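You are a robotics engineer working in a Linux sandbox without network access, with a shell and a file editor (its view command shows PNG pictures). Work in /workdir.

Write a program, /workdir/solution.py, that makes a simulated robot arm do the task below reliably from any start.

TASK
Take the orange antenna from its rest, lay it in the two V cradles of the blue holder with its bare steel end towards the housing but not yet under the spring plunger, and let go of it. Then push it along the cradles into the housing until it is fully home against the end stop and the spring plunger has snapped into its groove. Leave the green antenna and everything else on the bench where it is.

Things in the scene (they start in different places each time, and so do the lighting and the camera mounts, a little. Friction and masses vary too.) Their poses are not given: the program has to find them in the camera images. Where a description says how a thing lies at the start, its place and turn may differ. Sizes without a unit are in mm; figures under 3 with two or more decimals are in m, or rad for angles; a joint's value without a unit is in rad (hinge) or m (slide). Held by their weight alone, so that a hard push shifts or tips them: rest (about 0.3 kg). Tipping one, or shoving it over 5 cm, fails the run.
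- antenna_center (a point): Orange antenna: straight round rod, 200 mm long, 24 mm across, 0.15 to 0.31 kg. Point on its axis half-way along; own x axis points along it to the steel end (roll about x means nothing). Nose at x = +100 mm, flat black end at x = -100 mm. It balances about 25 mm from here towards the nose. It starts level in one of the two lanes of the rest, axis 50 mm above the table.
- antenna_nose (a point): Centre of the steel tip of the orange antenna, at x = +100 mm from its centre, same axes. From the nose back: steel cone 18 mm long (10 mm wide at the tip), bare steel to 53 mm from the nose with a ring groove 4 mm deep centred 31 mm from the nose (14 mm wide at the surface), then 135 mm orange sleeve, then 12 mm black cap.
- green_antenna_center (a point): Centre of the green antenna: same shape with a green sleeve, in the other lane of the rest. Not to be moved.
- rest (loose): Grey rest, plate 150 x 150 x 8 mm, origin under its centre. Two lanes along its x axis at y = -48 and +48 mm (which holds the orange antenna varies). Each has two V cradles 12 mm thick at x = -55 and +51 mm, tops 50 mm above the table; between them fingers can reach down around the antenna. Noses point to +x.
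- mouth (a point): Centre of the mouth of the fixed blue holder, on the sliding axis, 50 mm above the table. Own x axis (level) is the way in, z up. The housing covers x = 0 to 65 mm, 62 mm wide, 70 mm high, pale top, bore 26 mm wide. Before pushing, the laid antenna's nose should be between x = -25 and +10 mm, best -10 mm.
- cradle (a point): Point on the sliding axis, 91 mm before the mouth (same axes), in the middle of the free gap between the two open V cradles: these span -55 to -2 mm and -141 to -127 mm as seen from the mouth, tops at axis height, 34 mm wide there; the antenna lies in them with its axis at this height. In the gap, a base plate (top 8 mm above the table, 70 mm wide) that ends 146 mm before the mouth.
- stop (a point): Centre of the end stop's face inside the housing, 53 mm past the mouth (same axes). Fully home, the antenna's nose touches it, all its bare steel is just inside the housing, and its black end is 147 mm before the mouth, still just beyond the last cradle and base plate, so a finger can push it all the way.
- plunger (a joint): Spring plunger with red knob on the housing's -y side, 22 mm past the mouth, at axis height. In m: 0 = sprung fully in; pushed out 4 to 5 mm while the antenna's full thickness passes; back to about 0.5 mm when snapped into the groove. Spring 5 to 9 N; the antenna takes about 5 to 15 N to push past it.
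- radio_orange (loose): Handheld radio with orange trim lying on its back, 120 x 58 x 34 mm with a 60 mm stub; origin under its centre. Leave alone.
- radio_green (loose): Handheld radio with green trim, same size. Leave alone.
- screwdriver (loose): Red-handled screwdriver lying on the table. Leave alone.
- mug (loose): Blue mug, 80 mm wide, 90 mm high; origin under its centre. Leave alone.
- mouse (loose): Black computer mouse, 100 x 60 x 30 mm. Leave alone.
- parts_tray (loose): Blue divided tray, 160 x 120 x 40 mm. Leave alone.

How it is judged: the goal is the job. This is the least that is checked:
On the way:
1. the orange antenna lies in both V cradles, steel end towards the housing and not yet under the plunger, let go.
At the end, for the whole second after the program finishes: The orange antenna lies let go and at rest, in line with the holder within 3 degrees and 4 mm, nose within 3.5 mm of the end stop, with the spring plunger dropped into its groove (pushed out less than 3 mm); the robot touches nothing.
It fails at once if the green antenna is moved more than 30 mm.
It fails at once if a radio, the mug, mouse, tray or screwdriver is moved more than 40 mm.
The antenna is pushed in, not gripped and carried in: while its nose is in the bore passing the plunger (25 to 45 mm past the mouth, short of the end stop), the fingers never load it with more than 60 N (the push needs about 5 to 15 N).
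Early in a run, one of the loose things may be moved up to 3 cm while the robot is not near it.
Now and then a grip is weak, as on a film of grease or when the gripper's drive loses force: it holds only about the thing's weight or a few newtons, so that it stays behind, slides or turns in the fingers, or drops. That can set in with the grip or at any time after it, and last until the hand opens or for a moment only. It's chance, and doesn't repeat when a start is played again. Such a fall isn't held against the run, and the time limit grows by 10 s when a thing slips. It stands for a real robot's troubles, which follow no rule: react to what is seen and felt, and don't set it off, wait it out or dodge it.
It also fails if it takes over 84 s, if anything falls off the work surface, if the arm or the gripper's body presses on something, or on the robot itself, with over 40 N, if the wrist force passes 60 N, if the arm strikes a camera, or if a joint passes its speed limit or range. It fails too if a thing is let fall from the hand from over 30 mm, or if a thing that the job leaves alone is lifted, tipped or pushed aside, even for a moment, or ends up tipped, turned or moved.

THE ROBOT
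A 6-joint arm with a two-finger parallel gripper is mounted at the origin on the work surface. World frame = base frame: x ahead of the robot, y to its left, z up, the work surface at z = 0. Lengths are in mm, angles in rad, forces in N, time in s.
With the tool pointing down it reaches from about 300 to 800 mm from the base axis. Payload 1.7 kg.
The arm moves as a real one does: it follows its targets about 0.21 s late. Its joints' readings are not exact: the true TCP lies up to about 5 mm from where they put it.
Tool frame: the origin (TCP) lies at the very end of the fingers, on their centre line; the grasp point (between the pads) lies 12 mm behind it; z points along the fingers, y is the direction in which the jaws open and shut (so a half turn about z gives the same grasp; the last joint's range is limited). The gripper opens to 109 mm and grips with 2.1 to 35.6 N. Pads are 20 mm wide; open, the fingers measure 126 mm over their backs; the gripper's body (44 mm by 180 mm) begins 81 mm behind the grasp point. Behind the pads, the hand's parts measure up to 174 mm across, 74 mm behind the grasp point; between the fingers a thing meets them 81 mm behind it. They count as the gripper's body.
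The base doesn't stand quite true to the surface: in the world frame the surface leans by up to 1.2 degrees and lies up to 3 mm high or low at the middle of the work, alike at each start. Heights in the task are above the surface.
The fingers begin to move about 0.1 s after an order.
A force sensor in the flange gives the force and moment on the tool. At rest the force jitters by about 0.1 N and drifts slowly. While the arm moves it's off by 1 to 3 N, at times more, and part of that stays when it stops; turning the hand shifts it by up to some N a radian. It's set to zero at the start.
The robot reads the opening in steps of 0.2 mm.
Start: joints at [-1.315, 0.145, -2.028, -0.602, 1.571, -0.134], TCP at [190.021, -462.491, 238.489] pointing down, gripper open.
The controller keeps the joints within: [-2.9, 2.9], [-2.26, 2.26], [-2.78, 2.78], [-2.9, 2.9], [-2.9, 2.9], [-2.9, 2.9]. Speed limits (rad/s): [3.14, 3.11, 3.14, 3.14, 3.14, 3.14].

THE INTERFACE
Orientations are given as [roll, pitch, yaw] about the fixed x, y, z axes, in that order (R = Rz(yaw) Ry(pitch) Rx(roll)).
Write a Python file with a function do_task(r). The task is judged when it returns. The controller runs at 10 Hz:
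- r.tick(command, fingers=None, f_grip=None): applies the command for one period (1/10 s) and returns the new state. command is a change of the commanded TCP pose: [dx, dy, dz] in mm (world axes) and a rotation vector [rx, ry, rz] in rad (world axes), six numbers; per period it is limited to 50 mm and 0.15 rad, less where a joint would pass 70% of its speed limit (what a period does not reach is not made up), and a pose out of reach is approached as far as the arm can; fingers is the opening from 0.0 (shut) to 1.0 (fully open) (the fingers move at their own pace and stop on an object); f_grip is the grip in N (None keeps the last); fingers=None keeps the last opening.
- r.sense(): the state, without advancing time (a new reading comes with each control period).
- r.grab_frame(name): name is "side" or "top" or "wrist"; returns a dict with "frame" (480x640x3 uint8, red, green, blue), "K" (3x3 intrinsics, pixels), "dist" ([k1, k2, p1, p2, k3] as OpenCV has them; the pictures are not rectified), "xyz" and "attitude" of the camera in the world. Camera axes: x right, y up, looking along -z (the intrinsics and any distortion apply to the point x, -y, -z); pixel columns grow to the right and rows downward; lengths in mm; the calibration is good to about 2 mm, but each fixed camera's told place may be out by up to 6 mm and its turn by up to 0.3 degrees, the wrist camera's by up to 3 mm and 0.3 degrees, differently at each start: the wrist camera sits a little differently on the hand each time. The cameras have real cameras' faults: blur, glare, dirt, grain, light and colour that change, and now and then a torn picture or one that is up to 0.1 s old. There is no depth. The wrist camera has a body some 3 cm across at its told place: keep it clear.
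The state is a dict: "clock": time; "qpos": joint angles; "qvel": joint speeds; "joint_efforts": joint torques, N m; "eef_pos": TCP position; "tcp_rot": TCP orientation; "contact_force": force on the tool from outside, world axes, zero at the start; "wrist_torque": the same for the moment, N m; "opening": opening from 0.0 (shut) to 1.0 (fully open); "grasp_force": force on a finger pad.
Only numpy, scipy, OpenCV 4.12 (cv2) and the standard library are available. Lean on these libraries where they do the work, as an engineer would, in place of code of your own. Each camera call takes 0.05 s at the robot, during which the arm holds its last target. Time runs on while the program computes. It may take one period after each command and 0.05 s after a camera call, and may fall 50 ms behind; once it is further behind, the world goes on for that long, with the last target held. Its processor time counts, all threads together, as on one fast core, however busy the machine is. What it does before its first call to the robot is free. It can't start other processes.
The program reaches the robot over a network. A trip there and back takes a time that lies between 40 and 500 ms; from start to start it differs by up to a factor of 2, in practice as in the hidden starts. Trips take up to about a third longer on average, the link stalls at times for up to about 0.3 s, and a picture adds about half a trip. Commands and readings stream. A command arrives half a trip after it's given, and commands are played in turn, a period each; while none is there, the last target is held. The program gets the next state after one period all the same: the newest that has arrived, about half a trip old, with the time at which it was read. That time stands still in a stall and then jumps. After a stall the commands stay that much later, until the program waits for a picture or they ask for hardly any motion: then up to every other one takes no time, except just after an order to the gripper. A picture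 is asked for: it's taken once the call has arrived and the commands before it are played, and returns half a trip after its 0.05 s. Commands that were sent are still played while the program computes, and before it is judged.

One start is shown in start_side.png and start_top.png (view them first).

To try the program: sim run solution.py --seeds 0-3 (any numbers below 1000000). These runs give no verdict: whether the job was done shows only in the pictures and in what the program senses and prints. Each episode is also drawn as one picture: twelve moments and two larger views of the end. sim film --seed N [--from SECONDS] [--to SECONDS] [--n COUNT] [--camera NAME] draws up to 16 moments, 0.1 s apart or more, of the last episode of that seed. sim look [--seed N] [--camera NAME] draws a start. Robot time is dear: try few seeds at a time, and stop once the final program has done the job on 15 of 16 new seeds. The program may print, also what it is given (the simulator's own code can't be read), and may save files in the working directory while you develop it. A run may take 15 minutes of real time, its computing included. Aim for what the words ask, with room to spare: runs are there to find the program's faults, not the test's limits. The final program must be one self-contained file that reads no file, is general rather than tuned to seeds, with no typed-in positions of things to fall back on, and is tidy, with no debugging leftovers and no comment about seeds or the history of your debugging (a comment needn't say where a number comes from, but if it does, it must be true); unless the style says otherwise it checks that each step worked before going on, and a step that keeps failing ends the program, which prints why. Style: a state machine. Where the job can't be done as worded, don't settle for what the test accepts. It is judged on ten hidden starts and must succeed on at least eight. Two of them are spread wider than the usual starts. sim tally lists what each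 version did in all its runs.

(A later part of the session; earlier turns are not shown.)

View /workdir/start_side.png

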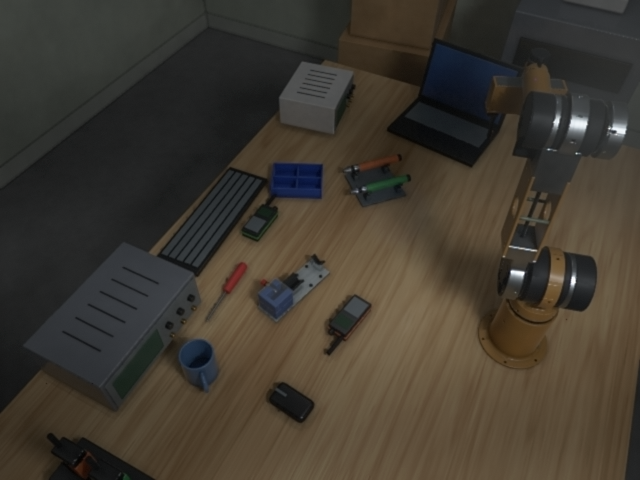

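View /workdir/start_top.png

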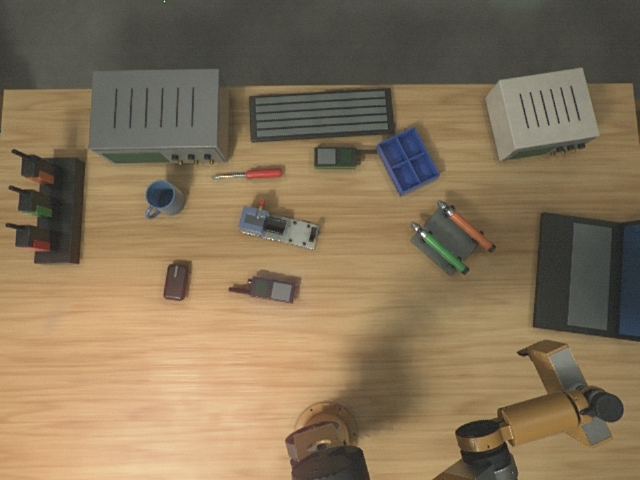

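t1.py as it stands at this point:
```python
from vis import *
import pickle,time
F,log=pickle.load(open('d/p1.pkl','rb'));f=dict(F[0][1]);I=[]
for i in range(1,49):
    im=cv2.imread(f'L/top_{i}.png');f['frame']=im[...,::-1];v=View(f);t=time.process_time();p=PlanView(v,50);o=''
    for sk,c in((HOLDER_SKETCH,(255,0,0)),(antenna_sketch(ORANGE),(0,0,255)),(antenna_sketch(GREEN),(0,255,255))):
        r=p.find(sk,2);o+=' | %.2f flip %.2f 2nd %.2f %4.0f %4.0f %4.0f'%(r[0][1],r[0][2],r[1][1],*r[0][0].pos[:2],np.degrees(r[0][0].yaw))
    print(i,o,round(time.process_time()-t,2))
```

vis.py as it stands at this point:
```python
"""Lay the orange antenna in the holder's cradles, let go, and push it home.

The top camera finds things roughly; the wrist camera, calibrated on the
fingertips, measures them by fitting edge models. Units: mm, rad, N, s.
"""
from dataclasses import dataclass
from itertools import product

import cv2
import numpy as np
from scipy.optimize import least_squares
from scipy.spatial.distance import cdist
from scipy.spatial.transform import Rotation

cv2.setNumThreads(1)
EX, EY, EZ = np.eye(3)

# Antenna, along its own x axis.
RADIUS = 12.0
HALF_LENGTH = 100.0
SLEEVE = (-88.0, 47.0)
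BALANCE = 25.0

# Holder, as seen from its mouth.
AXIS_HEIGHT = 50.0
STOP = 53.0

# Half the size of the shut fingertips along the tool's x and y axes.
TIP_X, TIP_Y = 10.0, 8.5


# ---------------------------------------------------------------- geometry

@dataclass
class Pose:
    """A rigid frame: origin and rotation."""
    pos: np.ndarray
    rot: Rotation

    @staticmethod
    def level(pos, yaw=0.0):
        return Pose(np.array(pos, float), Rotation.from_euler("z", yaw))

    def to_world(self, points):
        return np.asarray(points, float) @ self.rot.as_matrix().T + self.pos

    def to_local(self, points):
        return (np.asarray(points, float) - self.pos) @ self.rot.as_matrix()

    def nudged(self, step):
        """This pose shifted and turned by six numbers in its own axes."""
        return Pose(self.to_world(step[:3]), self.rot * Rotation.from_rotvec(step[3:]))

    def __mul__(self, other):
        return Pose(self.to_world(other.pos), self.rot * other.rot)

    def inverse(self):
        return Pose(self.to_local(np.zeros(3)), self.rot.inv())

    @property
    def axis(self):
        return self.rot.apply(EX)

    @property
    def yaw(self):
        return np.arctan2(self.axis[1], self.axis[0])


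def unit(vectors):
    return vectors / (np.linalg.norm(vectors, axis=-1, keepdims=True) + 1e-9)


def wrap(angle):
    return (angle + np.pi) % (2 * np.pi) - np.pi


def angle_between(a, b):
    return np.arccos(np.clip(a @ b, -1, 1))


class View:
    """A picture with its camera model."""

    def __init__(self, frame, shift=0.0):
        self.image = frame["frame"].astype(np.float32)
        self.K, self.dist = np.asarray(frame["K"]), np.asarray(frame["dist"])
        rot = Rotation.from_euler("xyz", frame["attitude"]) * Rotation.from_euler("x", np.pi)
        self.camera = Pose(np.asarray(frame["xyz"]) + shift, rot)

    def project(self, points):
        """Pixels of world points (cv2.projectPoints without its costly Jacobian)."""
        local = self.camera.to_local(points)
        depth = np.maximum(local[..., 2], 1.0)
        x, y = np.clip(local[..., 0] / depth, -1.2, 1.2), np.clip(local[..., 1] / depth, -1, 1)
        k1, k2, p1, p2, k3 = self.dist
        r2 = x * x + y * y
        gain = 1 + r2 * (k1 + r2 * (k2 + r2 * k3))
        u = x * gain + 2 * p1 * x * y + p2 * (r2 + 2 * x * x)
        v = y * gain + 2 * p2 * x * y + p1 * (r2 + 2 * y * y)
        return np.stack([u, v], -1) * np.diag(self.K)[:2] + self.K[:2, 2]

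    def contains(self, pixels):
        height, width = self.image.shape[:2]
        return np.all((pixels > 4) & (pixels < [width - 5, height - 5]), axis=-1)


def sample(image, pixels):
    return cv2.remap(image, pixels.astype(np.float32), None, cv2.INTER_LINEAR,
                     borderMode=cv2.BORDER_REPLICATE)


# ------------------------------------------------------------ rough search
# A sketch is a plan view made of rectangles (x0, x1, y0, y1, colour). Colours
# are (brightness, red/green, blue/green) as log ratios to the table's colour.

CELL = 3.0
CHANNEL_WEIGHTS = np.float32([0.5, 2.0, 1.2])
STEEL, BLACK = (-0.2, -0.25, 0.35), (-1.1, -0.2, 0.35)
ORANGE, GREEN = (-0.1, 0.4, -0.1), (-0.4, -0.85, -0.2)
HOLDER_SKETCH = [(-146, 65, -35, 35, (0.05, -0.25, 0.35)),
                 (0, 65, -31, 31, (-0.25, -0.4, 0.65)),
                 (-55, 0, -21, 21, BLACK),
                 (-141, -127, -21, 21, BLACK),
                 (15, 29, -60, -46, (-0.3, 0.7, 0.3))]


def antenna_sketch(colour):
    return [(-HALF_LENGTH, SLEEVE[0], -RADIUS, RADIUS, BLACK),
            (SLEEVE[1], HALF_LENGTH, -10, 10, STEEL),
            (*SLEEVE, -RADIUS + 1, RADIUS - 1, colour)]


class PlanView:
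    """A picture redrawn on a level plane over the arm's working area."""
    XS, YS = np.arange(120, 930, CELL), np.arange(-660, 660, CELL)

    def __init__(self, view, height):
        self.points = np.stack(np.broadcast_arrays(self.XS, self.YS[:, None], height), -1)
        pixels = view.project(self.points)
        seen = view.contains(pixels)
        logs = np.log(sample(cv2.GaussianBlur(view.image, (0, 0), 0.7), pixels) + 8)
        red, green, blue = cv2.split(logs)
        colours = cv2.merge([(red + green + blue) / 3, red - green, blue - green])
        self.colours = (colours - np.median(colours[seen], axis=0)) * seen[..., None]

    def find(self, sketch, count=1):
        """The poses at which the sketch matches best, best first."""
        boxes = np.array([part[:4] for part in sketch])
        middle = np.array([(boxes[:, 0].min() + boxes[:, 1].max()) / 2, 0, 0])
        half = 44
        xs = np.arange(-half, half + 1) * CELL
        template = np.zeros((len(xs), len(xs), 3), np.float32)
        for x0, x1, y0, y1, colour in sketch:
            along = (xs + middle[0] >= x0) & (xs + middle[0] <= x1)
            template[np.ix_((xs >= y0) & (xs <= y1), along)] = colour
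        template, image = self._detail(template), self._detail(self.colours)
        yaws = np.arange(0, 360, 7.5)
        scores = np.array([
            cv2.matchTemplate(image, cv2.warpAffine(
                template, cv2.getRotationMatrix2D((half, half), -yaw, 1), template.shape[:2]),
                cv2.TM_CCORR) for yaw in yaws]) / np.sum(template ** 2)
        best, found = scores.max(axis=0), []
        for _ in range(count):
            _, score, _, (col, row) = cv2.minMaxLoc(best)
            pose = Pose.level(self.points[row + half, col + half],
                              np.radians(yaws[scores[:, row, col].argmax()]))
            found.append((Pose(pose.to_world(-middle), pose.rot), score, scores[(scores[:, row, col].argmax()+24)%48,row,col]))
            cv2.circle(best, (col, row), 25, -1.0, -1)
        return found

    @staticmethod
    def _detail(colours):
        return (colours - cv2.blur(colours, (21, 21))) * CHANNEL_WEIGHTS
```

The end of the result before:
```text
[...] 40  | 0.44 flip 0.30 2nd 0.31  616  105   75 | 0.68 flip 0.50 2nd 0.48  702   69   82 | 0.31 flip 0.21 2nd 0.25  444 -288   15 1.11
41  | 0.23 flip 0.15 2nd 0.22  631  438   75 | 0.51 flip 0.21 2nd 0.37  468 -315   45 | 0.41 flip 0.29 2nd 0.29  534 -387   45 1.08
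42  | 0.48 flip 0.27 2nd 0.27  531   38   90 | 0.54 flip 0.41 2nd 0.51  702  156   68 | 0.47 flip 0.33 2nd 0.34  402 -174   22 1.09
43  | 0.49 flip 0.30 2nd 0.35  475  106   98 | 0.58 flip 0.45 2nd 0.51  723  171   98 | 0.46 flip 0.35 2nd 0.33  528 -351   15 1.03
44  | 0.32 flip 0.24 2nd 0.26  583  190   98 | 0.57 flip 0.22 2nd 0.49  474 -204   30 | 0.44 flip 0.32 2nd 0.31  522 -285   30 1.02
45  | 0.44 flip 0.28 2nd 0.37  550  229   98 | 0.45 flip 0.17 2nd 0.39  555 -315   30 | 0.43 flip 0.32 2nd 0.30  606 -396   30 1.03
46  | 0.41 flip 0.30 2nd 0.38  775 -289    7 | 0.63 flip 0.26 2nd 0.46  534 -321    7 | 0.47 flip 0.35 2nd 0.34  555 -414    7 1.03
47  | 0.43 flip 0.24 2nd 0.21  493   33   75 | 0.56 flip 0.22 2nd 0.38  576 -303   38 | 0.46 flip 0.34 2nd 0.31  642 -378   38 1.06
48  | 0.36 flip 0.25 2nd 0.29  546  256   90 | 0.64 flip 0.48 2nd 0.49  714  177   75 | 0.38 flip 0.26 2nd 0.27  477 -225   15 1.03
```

```bash
cd /workdir; cat > t2.py <<'E'
from vis import *
import pickle,time
np.set_printoptions(precision=2,suppress=True,linewidth=200)
F,log=pickle.load(open('d/p1.pkl','rb'));f=dict(F[0][1]);S={}
for i in range(1,49):
    im=cv2.imread(f'L/top_{i}.png');f['frame']=im[...,::-1];v=View(f);p=PlanView(v,50)
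    def col(P,x0,x1,y0,y1):
        w=P.to_world(np.stack(np.broadcast_arrays(np.linspace(x0,x1,9),np.linspace(y0,y1,9)[:,None],0),-1))
        return np.median(sample(p.colours,(w[...,:2]-[120,-660])/3).reshape(-1,3),0)
    h=[r[0] for r in p.find(HOLDER_SKETCH,3) if -50<r[0].pos[1]<330 and r[0].pos[0]<700][0];g=p.find(antenna_sketch(GREEN))[0][0]
    os=[r[0] for r in p.find(antenna_sketch(ORANGE),4)];o=min(os,key=lambda o:np.linalg.norm(o.pos-g.pos));sd=[o for o in os if o.pos[0]>680][0]
    for k,c in dict(house=col(h,8,58,-25,25),cradle=col(h,-48,-8,-14,14),plate=col(h,-115,-65,-20,20),knob=col(h,18,26,-56,-50),green=col(g,-50,20,-4,4),orange=col(o,-50,20,-4,4),steel=col(o,55,90,-5,5),screw=col(sd,-30,10,-4,4)).items():S.setdefault(k,[]).append(c)
for k,v in S.items():print(k,*np.percentile(v,[0,10,50,90,100],axis=0).T)
E
python3 t2.py
```

```text
house [-0.35 -0.24 -0.16 -0.05  0.05] [-0.27 -0.26 -0.23 -0.15 -0.08] [0.28 0.35 0.4  0.45 0.48]
cradle [-1.43 -1.34 -1.11 -0.92 -0.24] [-0.21 -0.19 -0.11  0.04  0.42] [0.18 0.2  0.24 0.28 0.34]
plate [-0.06  0.04  0.22  0.42  0.45] [-0.24 -0.2  -0.17 -0.13 -0.07] [0.14 0.22 0.25 0.28 0.3 ]
knob [-0.62 -0.56 -0.38 -0.21 -0.04] [0.2  0.29 0.43 0.51 0.56] [-0.07 -0.03  0.05  0.12  0.16]
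green [-0.5  -0.4  -0.27 -0.18 -0.02] [-0.76 -0.72 -0.63 -0.53 -0.35] [-0.22 -0.2  -0.14 -0.07 -0.02]
orange [-0.73 -0.67 -0.23  0.05  0.18] [-0.22 -0.16  0.    0.31  0.36] [-0.19 -0.09 -0.    0.27  0.29]
steel [-0.38 -0.31 -0.09  0.13  0.3 ] [-0.18 -0.14 -0.01  0.02  0.14] [-0.09 -0.03  0.    0.25  0.3 ]
screw [-0.49 -0.43 -0.31 -0.15  0.  ] [0.33 0.46 0.63 0.72 0.75] [0.11 0.19 0.22 0.24 0.26]
```

```bash
cd /workdir; python3 - <<'E'
s=open('vis.py').read()
s=s[:s.index('# ------------------------------------------------------------ rough search')]
s+='''# ------------------------------------------------------------ rough search
# A sketch lists the colours a thing shows from above: (colour, x0, x1, y0, y1).
# The search starts from patches of the first part's colour.

HOLDER_SKETCH = [("blue", 8, 57, -24, 24), ("dark", -48, -10, -13, 13),
                 ("pale", -118, -66, -22, 22), ("dark", -136, -132, -12, 12),
                 ("red", 19, 25, -56, -50), ("not blue", -140, 60, 46, 54),
                 ("not blue", -140, 0, -56, -48), ("not blue", 78, 86, -30, 30)]


def antenna_sketch(colour):
    other = "not " + colour
    return [(colour, -40, 0, -5, 5), (colour, -82, -45, -5, 5), (colour, 5, 41, -5, 5),
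            (other, -80, 40, 19, 24), (other, -80, 40, -24, -19), (other, -102, -94, -5, 5),
            ("grey", 54, 70, -5, 5), ("grey", 72, 90, -4, 4), ("not dark", 52, 90, -4, 4),
            ("dark", -96, -91, -5, 5)]


def ramp(values, zero, one):
    return np.clip((values - zero) / (one - zero), 0, 1)


def rectangle(x0, x1, y0, y1, nx=4, ny=3):
    return np.array(list(product(np.linspace(x0, x1, nx), np.linspace(y0, y1, ny), [0])))


class PlanView:
    """A picture redrawn on a level plane over the working area and sorted into colours."""
    CELL = 3.0
    XS, YS = np.arange(150, 900, CELL), np.arange(-660, 600, CELL)

    def __init__(self, view, height):
        self.points = np.stack(np.broadcast_arrays(self.XS, self.YS[:, None], height), -1)
        pixels = view.project(self.points)
        seen = view.contains(pixels)
        logs = np.log(sample(cv2.GaussianBlur(view.image, (0, 0), 0.8), pixels) + 8)
        # Most of the middle of the working area is bare table: colours are relative to it.
        table = seen & (self.points[..., 0] < 700) & (np.abs(self.points[..., 1]) < 500)
        red, green, blue = cv2.split(logs - np.median(logs[table], axis=0))
        light, redness, blueness = (red + green + blue) / 3, red - green, blue - green
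        grey = ramp(blueness - redness, 0.05, 0.25)
        colours = {"blue": ramp(blueness, 0.18, 0.35),
                   "deep blue": ramp(blueness, 0.4, 0.6),
                   "dark": ramp(light - cv2.blur(light, (25, 25)).clip(0), -0.1, -0.6),
                   "grey": grey,
                   "pale": grey * ramp(light, -0.4, -0.1) * ramp(blueness, 0.55, 0.4),
                   "red": ramp(redness, 0.05, 0.3),
                   "orange": ramp(redness, 0.08, 0.22) * ramp(blueness, 0.12, 0.02),
                   "green": ramp(redness, -0.2, -0.4) * ramp(blueness, 0.12, 0.0)}
        colours.update({"not " + name: 1 - share for name, share in colours.items()})
        self.colours = {name: np.float32(share * seen) for name, share in colours.items()}

    def find(self, sketch):
        """The pose at which all parts of the sketch match best, and how well (0 to 1)."""
        patches = cv2.blur(self.colours[sketch[0][0]], (3, 3))
        stride = max(1, int(np.sqrt(np.count_nonzero(patches > 0.6) / 1000)))
        seeds = self.points[::stride, ::stride][patches[::stride, ::stride] > 0.6]
        if not len(seeds):
            return None, 0.0
        place, yaw, _ = self._best(sketch, seeds, np.radians(np.arange(0, 360, 6)))
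        place, yaw, score = self._best(sketch, place + rectangle(-12, 12, -12, 12, 13, 13),
                                       yaw + np.radians(np.arange(-9, 10, 1.5)))
        anchor = rectangle(*sketch[0][1:]).mean(axis=0)
        return Pose.level(Pose.level(place, yaw).to_world(-anchor), yaw), score

    def _best(self, sketch, places, yaws):
        anchor = rectangle(*sketch[0][1:]).mean(axis=0)
        cells = np.float32((places - self.points[0, 0])[:, :2] / self.CELL)
        scores = np.ones((len(yaws), len(places)))
        for colour, *bounds in sketch:
            part = (rectangle(*bounds) - anchor) / self.CELL
            for row, turn in zip(scores, Rotation.from_rotvec(np.outer(yaws, EZ)).as_matrix()):
                offsets = np.float32(part @ turn.T)[:, None, :2]
                row *= 0.1 + 0.9 * sample(self.colours[colour], cells + offsets).mean(axis=0)
        turn, place = np.unravel_index(scores.argmax(), scores.shape)
        return places[place], yaws[turn], scores.max() ** (1 / len(sketch))
'''
open('vis.py','w').write(s)
E
cat > t1.py <<'E'
from vis import *
import pickle,time,glob,sys
F,log=pickle.load(open('d/p1.pkl','rb'));f=dict(F[0][1]);I=[]
for i in range(int(sys.argv[1]),int(sys.argv[2])+1):
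    im=cv2.imread(f'L/top_{i}.png');f['frame']=im[...,::-1];v=View(f);t=time.process_time();p=PlanView(v,50);o='';R=[]
    for sk in(HOLDER_SKETCH,antenna_sketch('orange'),antenna_sketch('green')):
        P,sc=p.find(sk);k=sk[0][0];old=p.colours[k];R.append(P)
        p.colours[k]=old*(np.linalg.norm(p.points-P.pos,axis=-1)>100);s2=p.find(sk)[1];p.colours[k]=old
        o+=' | %.2f 2nd %.2f %4.0f %4.0f %4.0f'%(sc,s2,*P.pos[:2],np.degrees(P.yaw))
    g=R[0].to_local(R[2].to_world(rectangle(-100,100,-12,12,40,3)));tr=R[0].to_local(p.points[cv2.erode(p.colours['deep blue'],np.ones((2,2)))>.5])
    fr=lambda g:np.max(g[(abs(g[:,1])<20)&(g[:,0]<-150),0],initial=-999)
    print(i,o,R[2].to_local(R[1].pos)[:2].round(),'free %.0f %.0f'%(fr(g),fr(tr)),round(time.process_time()-t,2))
E
python3 t1.py 1 48;  (for s in $(seq 49 130); do p=$(sim look --seed $s --camera top | cut -d' ' -f2); mv $p L/top_$s.png; done); python3 t1.py 49 130
```

```text
1  | 0.97 2nd 0.70  606  261  105 | 0.95 2nd 0.53  516 -361   39 | 0.96 2nd 0.54  571 -437   38 [ 2. 94.] free -999 -454 0.28
2  | 0.97 2nd 0.72  590   48   93 | 0.97 2nd 0.55  446 -239   42 | 0.98 2nd 0.49  506 -313   42 [ 5. 95.] free -302 -999 0.35
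3  | 0.99 2nd 0.64  541   12   92 | 0.98 2nd 0.55  395 -296   12 | 0.97 2nd 0.00  380 -200   12 [ -5. -97.] free -999 -999 0.35
4  | 0.99 2nd 0.54  549   28   78 | 0.95 2nd 0.51  424 -350   20 | 0.94 2nd 0.85  462 -439   21 [-4. 96.] free -455 -999 0.41
5  | 0.96 2nd 0.60  659  225   83 | 0.95 2nd 0.58  457 -257   18 | 0.96 2nd 0.00  424 -165   18 [  3. -98.] free -999 -999 0.42
6  | 0.97 2nd 0.66  597   94   92 | 0.96 2nd 0.60  541 -259   23 | 0.98 2nd 0.79  511 -167   23 [ -7. -96.] free -211 -999 0.35
7  | 1.00 2nd 0.58  595  153   74 | 0.96 2nd 0.60  441 -488   28 | 0.97 2nd 0.51  401 -398   27 [ -6. -99.] free -520 -999 0.36
8  | 0.99 2nd 0.55  652   23   75 | 0.98 2nd 0.74  463 -166   18 | 0.98 2nd 0.71  496 -256   18 [-4. 96.] free -245 -999 0.42
9  | 0.98 2nd 0.64  526  180  101 | 0.98 2nd 0.55  619 -263   68 | 0.99 2nd 0.54  530 -222   66 [ -1. -97.] free -313 -999 0.38
10  | 0.99 2nd 0.68  453  184   92 | 0.96 2nd 0.61  431 -272   30 | 0.98 2nd 0.57  383 -191   30 [  1. -94.] free -314 -999 0.38
11  | 0.92 2nd 0.52  619  182   82 | 0.49 2nd 0.00  681  176  123 | 0.86 2nd 0.00  449 -465 -142 [-574. -367.] free -593 -999 0.35
12  | 0.99 2nd 0.56  646  145   76 | 0.91 2nd 0.57  521 -270   18 | 0.98 2nd 0.75  544 -365   16 [ 5. 98.] free -509 -999 0.48
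13  | 0.98 2nd 0.70  574  122   83 | 0.97 2nd 0.55  525 -175   23 | 0.99 2nd 0.53  548 -268   21 [12. 94.] free -380 -999 0.27
14  | 0.99 2nd 0.56  593   62  104 | 0.98 2nd 0.60  493 -317   23 | 0.98 2nd 0.56  454 -230   23 [  3. -95.] free -999 -294 0.43
15  | 0.99 2nd 0.59  614  122   72 | 0.99 2nd 0.55  380 -241   16 | 0.99 2nd 0.00  412 -331   16 [-5. 95.] free -430 -999 0.42
16  | 0.99 2nd 0.55  519  155  106 | 0.92 2nd 0.50  464 -436   45 | 0.95 2nd 0.73  536 -504   45 [-3. 99.] free -999 -407 0.38
17  | 0.98 2nd 0.57  623  145   84 | 0.80 2nd 0.63  371 -330   30 | 0.99 2nd 0.59  410 -419   30 [11. 97.] free -999 -999 0.42
18  | 0.99 2nd 0.61  643  111   74 | 0.98 2nd 0.55  431 -382   -2 | 0.97 2nd 0.63  437 -476   -2 [-8. 94.] free -595 -999 0.35
19  | 0.99 2nd 0.58  631  115   74 | 0.91 2nd 0.60  472 -330    0 | 0.93 2nd 0.71  479 -425    2 [-4. 96.] free -546 -999 0.37
20  | 0.99 2nd 0.54  633  165   96 | 0.96 2nd 0.53  477 -333   40 | 0.99 2nd 0.79  411 -264   40 [  5. -95.] free -999 -321 0.49
21  | 1.00 2nd 0.55  632   73   75 | 0.97 2nd 0.57  416 -263   33 | 0.98 2nd 0.63  362 -183   33 [  2. -97.] free -999 -999 0.42
22  | 0.98 2nd 0.60  548  226   95 | 0.96 2nd 0.63  419 -447   12 | 0.98 2nd 0.60  392 -354   12 [  7. -97.] free -999 -999 0.45
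23  | 1.00 2nd 0.60  528  181   75 | 0.96 2nd 0.66  503 -274    6 | 0.86 2nd 0.59  483 -374 -172 [-33. -96.] free -568 -999 0.38
24  | 0.98 2nd 0.66  456  174   90 | 0.95 2nd 0.64  440 -410   -9 | 0.96 2nd 0.53  456 -316   -9 [ -1. -95.] free -475 -999 0.3
25  | 0.98 2nd 0.57  463   -1   87 | 0.98 2nd 0.63  467 -451   33 | 0.99 2nd 0.61  410 -375   33 [  6. -95.] free -323 -999 0.42
26  | 0.98 2nd 0.62  486   68   79 | 0.95 2nd 0.00  445 -257   34 | 0.97 2nd 0.00  488 -341   34 [12. 94.] free -442 -999 0.3
27  | 1.00 2nd 0.77  527   28   81 | 0.99 2nd 0.58  599 -165   33 | 0.99 2nd 0.70  661 -237   33 [-13.  94.] free -999 -999 0.36
28  | 1.00 2nd 0.59  534  194  102 | 0.95 2nd 0.52  520 -324   60 | 0.96 2nd 0.00  609 -364   60 [-10.  97.] free -479 -999 0.4
29  | 0.99 2nd 0.62  525  119   84 | 0.97 2nd 0.68  395 -404   -6 | 0.98 2nd 0.62  403 -502   -8 [-21.  96.] free -619 -999 0.44
30  | 0.99 2nd 0.57  573   69  106 | 0.96 2nd 0.51  368 -256   24 | 0.94 2nd 0.00  411 -343   24 [-4. 97.] free -999 -251 0.31
31  | 0.99 2nd 0.63  481  102   88 | 0.93 2nd 0.55  451 -340   15 | 0.96 2nd 0.73  471 -431   15 [ 4. 93.] free -516 -999 0.34
32  | 0.97 2nd 0.57  675  160   84 | 0.96 2nd 0.49  574 -205   39 | 0.97 2nd 0.00  514 -127   39 [ -2. -98.] free -999 -999 0.39
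33  | 1.00 2nd 0.68  479   94   81 | 0.95 2nd 0.50  539 -250   16 | 0.96 2nd 0.60  563 -344   15 [ 1. 97.] free -999 -999 0.3
34  | 0.99 2nd 0.59  626  142   93 | 0.92 2nd 0.52  420 -245   42 | 0.97 2nd 0.00  351 -180   42 [  8. -94.] free -999 -371 0.34
35  | 0.96 2nd 0.55  581  203  105 | 0.95 2nd 0.56  476 -373   44 | 0.95 2nd 0.59  407 -303   44 [  2. -98.] free -999 -379 0.43
36  | 0.99 2nd 0.60  515  256   98 | 0.98 2nd 0.00  577 -242   21 | 0.99 2nd 0.00  613 -329   20 [-5. 95.] free -582 -302 0.41
37  | 0.99 2nd 0.59  580  124  101 | 0.97 2nd 0.66  493 -431   40 | 0.97 2nd 0.57  431 -355   39 [  1. -98.] free -999 -373 0.44
38  | 0.99 2nd 0.61  523  174   94 | 0.99 2nd 0.47  429 -379    2 | 0.98 2nd 0.54  440 -472    2 [-9. 93.] free -999 -999 0.36
39  | 0.85 2nd 0.57  597  269   75 | 0.98 2nd 0.58  553 -322   27 | 0.98 2nd 0.70  505 -241   27 [  6. -94.] free -522 -999 0.41
40  | 0.98 2nd 0.57  620  101   76 | 0.95 2nd 0.66  472 -379   16 | 0.96 2nd 0.62  442 -287   15 [  5. -97.] free -361 -999 0.43
41  | 0.78 2nd 0.55  681   66   99 | 0.98 2nd 0.00  468 -318   44 | 0.99 2nd 0.00  537 -387   44 [-3. 98.] free -999 -234 0.36
42  | 1.00 2nd 0.66  533   37   95 | 0.97 2nd 0.46  447 -259   23 | 0.99 2nd 0.00  404 -174   21 [ 10. -96.] free -999 -999 0.28
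43  | 0.99 2nd 0.56  475  106   95 | 0.92 2nd 0.51  496 -259   20 | 0.91 2nd 0.60  521 -349   16 [ 1. 93.] free -444 -999 0.29
44  | 0.96 2nd 0.57  584  188  104 | 0.99 2nd 0.47  473 -203   30 | 0.99 2nd 0.61  523 -285   28 [-4. 96.] free -999 -358 0.4
45  | 1.00 2nd 0.66  550  228  101 | 0.96 2nd 0.75  553 -312   28 | 0.96 2nd 0.57  606 -393   28 [-8. 96.] free -584 -999 0.41
46  | 0.99 2nd 0.63  662  206   90 | 0.96 2nd 0.52  533 -323    8 | 0.97 2nd 0.53  552 -415    6 [-9. 93.] free -598 -428 0.36
47  | 0.99 2nd 0.55  495   29   76 | 0.97 2nd 0.45  577 -303   39 | 0.97 2nd 0.00  642 -376   39 [-5. 98.] free -999 -999 0.4
48  | 0.98 2nd 0.57  550  256   95 | 0.98 2nd 0.57  496 -323   15 | 0.99 2nd 0.59  475 -225   15 [  -5. -100.] free -443 -999 0.44
49  | 0.99 2nd 0.57  632  126   98 | 0.98 2nd 0.63  510 -413   54 | 0.98 2nd 0.00  429 -359   54 [  4. -97.] free -999 -300 0.42
50  | 0.99 2nd 0.67  698  113  105 | 0.96 2nd 0.69  424 -189   33 | 0.98 2nd 0.58  476 -270   33 [ 1. 96.] free -999 -999 0.38
51  | 0.98 2nd 0.67  558  111  102 | 0.93 2nd 0.63  475 -381   -3 | 0.95 2nd 0.58  474 -290   -2 [  3. -91.] free -999 -327 0.34
52  | 0.99 2nd 0.67  569  113   74 | 0.97 2nd 0.48  488 -252    8 | 0.98 2nd 0.54  503 -347    8 [-2. 96.] free -469 -999 0.4
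53  | 0.99 2nd 0.54  518  113  105 | 0.96 2nd 0.50  465 -343   12 | 0.98 2nd 0.60  501 -432   12 [-17.  95.] free -999 -999 0.41
54  | 0.99 2nd 0.63  594  126   79 | 0.99 2nd 0.55  488 -217    6 | 0.99 2nd 0.80  494 -313    6 [ 4. 96.] free -426 -999 0.5
55  | 0.99 2nd 0.65  608  198  101 | 0.95 2nd 0.46  537 -311   28 | 0.97 2nd 0.00  578 -396   29 [ 5. 94.] free -999 -387 0.4
56  | 0.99 2nd 0.56  539  268   92 | 0.96 2nd 0.59  464 -312   34 | 0.97 2nd 0.59  524 -386   34 [-8. 95.] free -608 -999 0.48
57  | 0.99 2nd 0.65  613  187   86 | 0.99 2nd 0.56  442 -444   36 | 0.99 2nd 0.59  377 -370   36 [  9. -98.] free -999 -999 0.49
58  | 0.99 2nd 0.64  615   54   78 | 0.97 2nd 0.59  471 -287   40 | 0.95 2nd 0.64  404 -214   39 [  7. -99.] free -999 -999 0.44
59  | 0.99 2nd 0.59  481  156   86 | 0.98 2nd 0.47  482 -240   48 | 0.99 2nd 0.00  556 -300   48 [-5. 95.] free -999 -999 0.29
60  | 0.99 2nd 0.57  530  175  105 | 0.85 2nd 0.49  407 -355   33 | 0.93 2nd 0.00  467 -431   33 [-9. 96.] free -999 -416 0.39
61  | 1.00 2nd 0.65  444  243  105 | 0.99 2nd 0.46  501 -272   26 | 0.99 2nd 0.00  458 -190   27 [  1. -93.] free -389 -999 0.39
62  | 0.96 2nd 0.54  552  245   83 | 0.95 2nd 0.67  466 -283   58 | 0.98 2nd 0.83  541 -340   58 [ 9. 94.] free -658 -999 0.53
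63  | 0.97 2nd 0.60  670  146   76 | 0.97 2nd 0.71  431 -418   21 | 0.99 2nd 0.62  403 -325   21 [ -7. -97.] free -999 -999 0.4
64  | 0.97 2nd 0.57  650  157   86 | 0.96 2nd 0.66  432 -311   45 | 0.98 2nd 0.80  510 -372   46 [-9. 99.] free -999 -411 0.53
65  | 0.99 2nd 0.60  631  106   92 | 0.98 2nd 0.67  452 -347   -9 | 0.98 2nd 0.69  461 -250   -9 [  6. -97.] free -999 -999 0.39
66  | 0.99 2nd 0.56  665  108   95 | 0.96 2nd 0.54  553 -338   20 | 0.97 2nd 0.68  523 -246   20 [ -2. -97.] free -999 -308 0.4
67  | 0.99 2nd 0.55  515  102   96 | 0.98 2nd 0.65  483 -305   45 | 0.98 2nd 0.77  414 -238   46 [ -0. -96.] free -999 -999 0.4
68  | 1.00 2nd 0.54  511  214   96 | 0.96 2nd 0.53  506 -277   21 | 0.97 2nd 0.59  464 -189   21 [  8. -97.] free -358 -999 0.42
69  | 0.99 2nd 0.58  546  132   98 | 0.94 2nd 0.63  386 -269   33 | 0.97 2nd 0.70  456 -340   33 [-20.  98.] free -999 -999 0.36
70  | 0.99 2nd 0.67  554  188   92 | 0.91 2nd 0.52  611 -229   54 | 0.97 2nd 0.58  689 -284   56 [ 1. 96.] free -999 -999 0.4
71  | 0.99 2nd 0.62  608   54   93 | 0.98 2nd 0.59  457 -509   23 | 0.99 2nd 0.61  432 -415   23 [-13. -96.] free -999 -247 0.35
72  | 0.93 2nd 0.57  636  -25   74 | 0.97 2nd 0.00  462 -387   15 | 0.97 2nd 0.00  430 -293   15 [  7. -99.] free -999 -999 0.44
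73  | 0.99 2nd 0.58  512   80   93 | 0.96 2nd 0.57  466 -205   24 | 0.98 2nd 0.63  520 -286   23 [-19.  96.] free -343 -999 0.33
74  | 0.99 2nd 0.61  433  170   96 | 0.98 2nd 0.45  366 -198   18 | 0.99 2nd 0.00  388 -290   15 [ 2. 95.] free -425 -999 0.3
75  | 0.99 2nd 0.59  582  232  101 | 0.98 2nd 0.50  383 -470   -9 | 0.99 2nd 0.68  404 -378  -11 [ -4. -95.] free -999 -413 0.42
76  | 0.97 2nd 0.58  607  281   98 | 0.55 2nd 0.50  464 -232 -122 | 0.93 2nd 0.47  515 -316   45 [23. 96.] free -999 -478 0.46
77  | 1.00 2nd 0.56  494  184  101 | 0.98 2nd 0.58  443 -320   26 | 0.99 2nd 0.57  401 -236   27 [ -1. -94.] free -999 -999 0.35
78  | 0.98 2nd 0.57  513   94   78 | 0.96 2nd 0.60  549 -274   42 | 0.98 2nd 0.00  483 -198   40 [   1. -100.] free -291 -999 0.4
79  | 0.99 2nd 0.64  684   85   72 | 0.97 2nd 0.56  440 -394    6 | 0.97 2nd 0.52  428 -296    6 [  2. -99.] free -999 -999 0.39
80  | 1.00 2nd 0.64  557  208  102 | 0.98 2nd 0.68  397 -484   18 | 0.99 2nd 0.00  367 -395   18 [  1. -94.] free -999 -476 0.33
81  | 0.99 2nd 0.54  624   33   93 | 0.91 2nd 0.56  386 -372   10 | 0.92 2nd 0.80  407 -467   12 [-1. 97.] free -999 -999 0.53
82  | 0.99 2nd 0.58  586  168   90 | 0.98 2nd 0.68  529 -322   34 | 0.99 2nd 0.56  468 -244   33 [ 10. -99.] free -999 -999 0.38
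83  | 0.92 2nd 0.58  471   62   84 | 0.96 2nd 0.56  472 -452   34 | 0.96 2nd 0.61  413 -374   34 [  4. -98.] free -398 -999 0.34
84  | 0.99 2nd 0.67  666  274  101 | 0.96 2nd 0.62  505 -283   14 | 0.98 2nd 0.58  537 -373   14 [-10.  95.] free -999 -437 0.5
85  | 0.99 2nd 0.59  571  262  102 | 0.98 2nd 0.60  559 -279   15 | 0.98 2nd 0.63  536 -186   15 [ -2. -96.] free -999 -452 0.36
86  | 0.99 2nd 0.61  578    8   86 | 0.94 2nd 0.53  451 -294   15 | 0.96 2nd 0.64  472 -389   15 [ 4. 97.] free -359 -999 0.53
87  | 0.98 2nd 0.71  496  228   90 | 0.95 2nd 0.68  570 -230   27 | 0.98 2nd 0.58  602 -320   27 [12. 95.] free -580 -999 0.45
88  | 0.98 2nd 0.57  660  101   98 | 0.97 2nd 0.53  489 -335   33 | 0.83 2nd 0.00  543 -418   34 [ 2. 99.] free -999 -347 0.46
89  | 0.97 2nd 0.57  586  154  102 | 0.98 2nd 0.00  454 -286   45 | 0.98 2nd 0.00  380 -222   45 [  7. -98.] free -999 -334 0.41
90  | 0.93 2nd 0.54  543  162   88 | 0.97 2nd 0.00  407 -307   -2 | 0.98 2nd 0.00  407 -211   -2 [  3. -96.] free -999 -999 0.41
91  | 0.98 2nd 0.59  451  194   84 | 0.97 2nd 0.54  580 -273   61 | 0.98 2nd 0.60  490 -229   60 [   6. -100.] free -999 -999 0.43
92  | 0.99 2nd 0.59  665  120   92 | 0.99 2nd 0.62  464 -333   30 | 0.99 2nd 0.00  411 -252   28 [  9. -96.] free -999 -297 0.31
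93  | 0.99 2nd 0.57  661  240   86 | 0.99 2nd 0.55  395 -335   12 | 1.00 2nd 0.61  386 -239   12 [-11. -96.] free -999 -416 0.42
94  | 0.98 2nd 0.56  656  195   72 | 0.98 2nd 0.58  454 -278   38 | 0.99 2nd 0.58  388 -206   38 [  9. -97.] free -999 -999 0.4
95  | 0.99 2nd 0.56  597   56   76 | 0.95 2nd 0.59  417 -349   24 | 0.95 2nd 0.54  377 -261   24 [  1. -97.] free -999 -999 0.49
96  | 0.99 2nd 0.58  649  220   88 | 0.96 2nd 0.52  467 -310   60 | 0.98 2nd 0.57  390 -251   61 [-14. -96.] free -999 -438 0.35
97  | 0.97 2nd 0.65  633   88  106 | 0.95 2nd 0.54  422 -447    0 | 0.96 2nd 0.00  429 -352    0 [ -7. -95.] free -999 -292 0.43
98  | 0.98 2nd 0.66  652  172   88 | 0.85 2nd 0.60  426 -440   26 | 0.90 2nd 0.00  393 -354   26 [ -7. -92.] free -999 -369 0.44
99  | 0.99 2nd 0.58  521  190   81 | 0.94 2nd 0.48  604 -225   33 | 0.95 2nd 0.63  557 -142   33 [ -6. -95.] free -370 -999 0.33
100  | 0.99 2nd 0.73  615  192   76 | 0.98 2nd 0.58  484 -211   57 | 0.99 2nd 0.75  404 -155   56 [ -2. -98.] free -999 -999 0.37
101  | 0.99 2nd 0.55  534    5   79 | 0.96 2nd 0.49  480 -279   33 | 0.97 2nd 0.58  527 -364   32 [ 4. 97.] free -384 -999 0.5
102  | 0.99 2nd 0.58  563  208   84 | 0.93 2nd 0.46  509 -157   33 | 0.96 2nd 0.54  563 -239   32 [-4. 98.] free -451 -999 0.31
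103  | 0.99 2nd 0.53  487   12  102 | 0.97 2nd 0.45  570 -275   32 | 0.96 2nd 0.72  620 -361   32 [ 2. 99.] free -392 -999 0.34
104  | 0.99 2nd 0.58  610  236   76 | 0.92 2nd 0.60  530 -341    8 | 0.96 2nd 0.63  515 -246    8 [  2. -96.] free -480 -999 0.35
105  | 0.97 2nd 0.55  609  193   88 | 0.97 2nd 0.00  384 -365   28 | 0.96 2nd 0.00  423 -452   27 [ 4. 95.] free -999 -999 0.44
106  | 0.99 2nd 0.59  548  281   81 | 0.92 2nd 0.56  433 -278   14 | 0.95 2nd 0.55  418 -183   14 [ -8. -96.] free -435 -999 0.47
107  | 0.98 2nd 0.57  535  150   99 | 0.97 2nd 0.57  483 -329   48 | 0.98 2nd 0.78  414 -262   46 [ -0. -96.] free -999 -999 0.44
108  | 0.99 2nd 0.62  574  135   75 | 0.98 2nd 0.64  485 -414   39 | 0.98 2nd 0.00  424 -339   39 [  0. -97.] free -421 -999 0.38
109  | 0.99 2nd 0.58  470  240   83 | 0.97 2nd 0.49  611 -280   48 | 0.96 2nd 0.74  539 -219   48 [  3. -94.] free -999 -999 0.35
110  | 0.98 2nd 0.58  475  196   95 | 0.91 2nd 0.77  400 -342   34 | 0.96 2nd 0.61  345 -264   36 [ -1. -95.] free -999 -999 0.47
111  | 1.00 2nd 0.59  605  104   96 | 0.94 2nd 0.58  610 -295   51 | 0.95 2nd 0.00  538 -232   50 [ -2. -96.] free -999 -999 0.41
112  | 0.99 2nd 0.57  522  201   74 | 0.98 2nd 0.52  503 -267   30 | 0.99 2nd 0.00  565 -346   32 [-12.  99.] free -999 -999 0.46
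113  | 0.98 2nd 0.55  479   87   95 | 0.98 2nd 0.60  494 -228    6 | 0.97 2nd 0.64  509 -322    6 [-5. 95.] free -397 -999 0.45
114  | 0.98 2nd 0.69  528  147   98 | 0.96 2nd 0.66  431 -506   10 | 0.99 2nd 0.57  413 -410   10 [  0. -98.] free -999 -999 0.39
115  | 0.96 2nd 0.64  650  244  101 | 0.97 2nd 0.00  560 -311   45 | 0.98 2nd 0.00  485 -245   45 [   6. -100.] free -999 -462 0.37
116  | 0.95 2nd 0.56  661  169   87 | 0.92 2nd 0.00  499 -199   40 | 0.84 2nd 0.00  564 -273   40 [-1. 98.] free -368 -999 0.39
117  | 0.99 2nd 0.62  577  108   84 | 0.99 2nd 0.68  451 -355   14 | 0.99 2nd 0.70  428 -259   14 [ -0. -99.] free -336 -999 0.45
118  | 0.98 2nd 0.55  645   86   84 | 0.95 2nd 0.00  408 -224   42 | 0.99 2nd 0.00  474 -293   42 [-3. 95.] free -999 -999 0.41
119  | 0.99 2nd 0.55  614   65   78 | 0.94 2nd 0.53  403 -417  -14 | 0.97 2nd 0.56  430 -322  -14 [ -4. -99.] free -407 -999 0.48
120  | 0.99 2nd 0.58  619   92   94 | 0.96 2nd 0.64  562 -235   18 | 0.96 2nd 0.67  541 -144   18 [ -8. -93.] free -194 -999 0.38
121  | 0.99 2nd 0.59  501   88   93 | 0.97 2nd 0.61  422 -267    8 | 0.98 2nd 0.60  398 -174    8 [ 12. -95.] free -236 -999 0.46
122  | 0.99 2nd 0.57  528  120  101 | 0.99 2nd 0.45  440 -304    9 | 0.98 2nd 0.61  425 -211    9 [  0. -94.] free -999 -999 0.45
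123  | 0.95 2nd 0.56  578   18   78 | 0.97 2nd 0.53  365 -338    4 | 0.98 2nd 0.71  371 -431    4 [ 1. 93.] free -443 -999 0.47
124  | 0.99 2nd 0.54  520  118   79 | 0.95 2nd 0.49  465 -288   26 | 0.96 2nd 0.65  409 -207   26 [ 16. -97.] free -275 -999 0.34
125  | 0.87 2nd 0.56  490  142   79 | 0.95 2nd 0.00  493 -359   15 | 0.98 2nd 0.00  471 -264   15 [ -3. -97.] free -408 -999 0.42
126  | 0.99 2nd 0.56  660  100   76 | 0.99 2nd 0.61  526 -161   50 | 1.00 2nd 0.00  601 -222   50 [-2. 97.] free -297 -999 0.45
127  | 0.99 2nd 0.56  556  139  102 | 0.96 2nd 0.52  453 -270   42 | 0.99 2nd 0.00  380 -210   44 [ 12. -94.] free -999 -294 0.41
128  | 1.00 2nd 0.56  558  198   87 | 0.96 2nd 0.53  491 -223   54 | 0.98 2nd 0.58  570 -275   54 [-4. 94.] free -475 -999 0.41
129  | 0.98 2nd 0.55  566   44  105 | 0.94 2nd 0.63  425 -275   32 | 0.93 2nd 0.51  464 -365   32 [14. 97.] free -999 -324 0.5
130  | 0.98 2nd 0.56  572  113   72 | 0.96 2nd 0.58  413 -394    6 | 0.97 2nd 0.59  416 -298    6 [-13. -95.] free -408 -999 0.48
```

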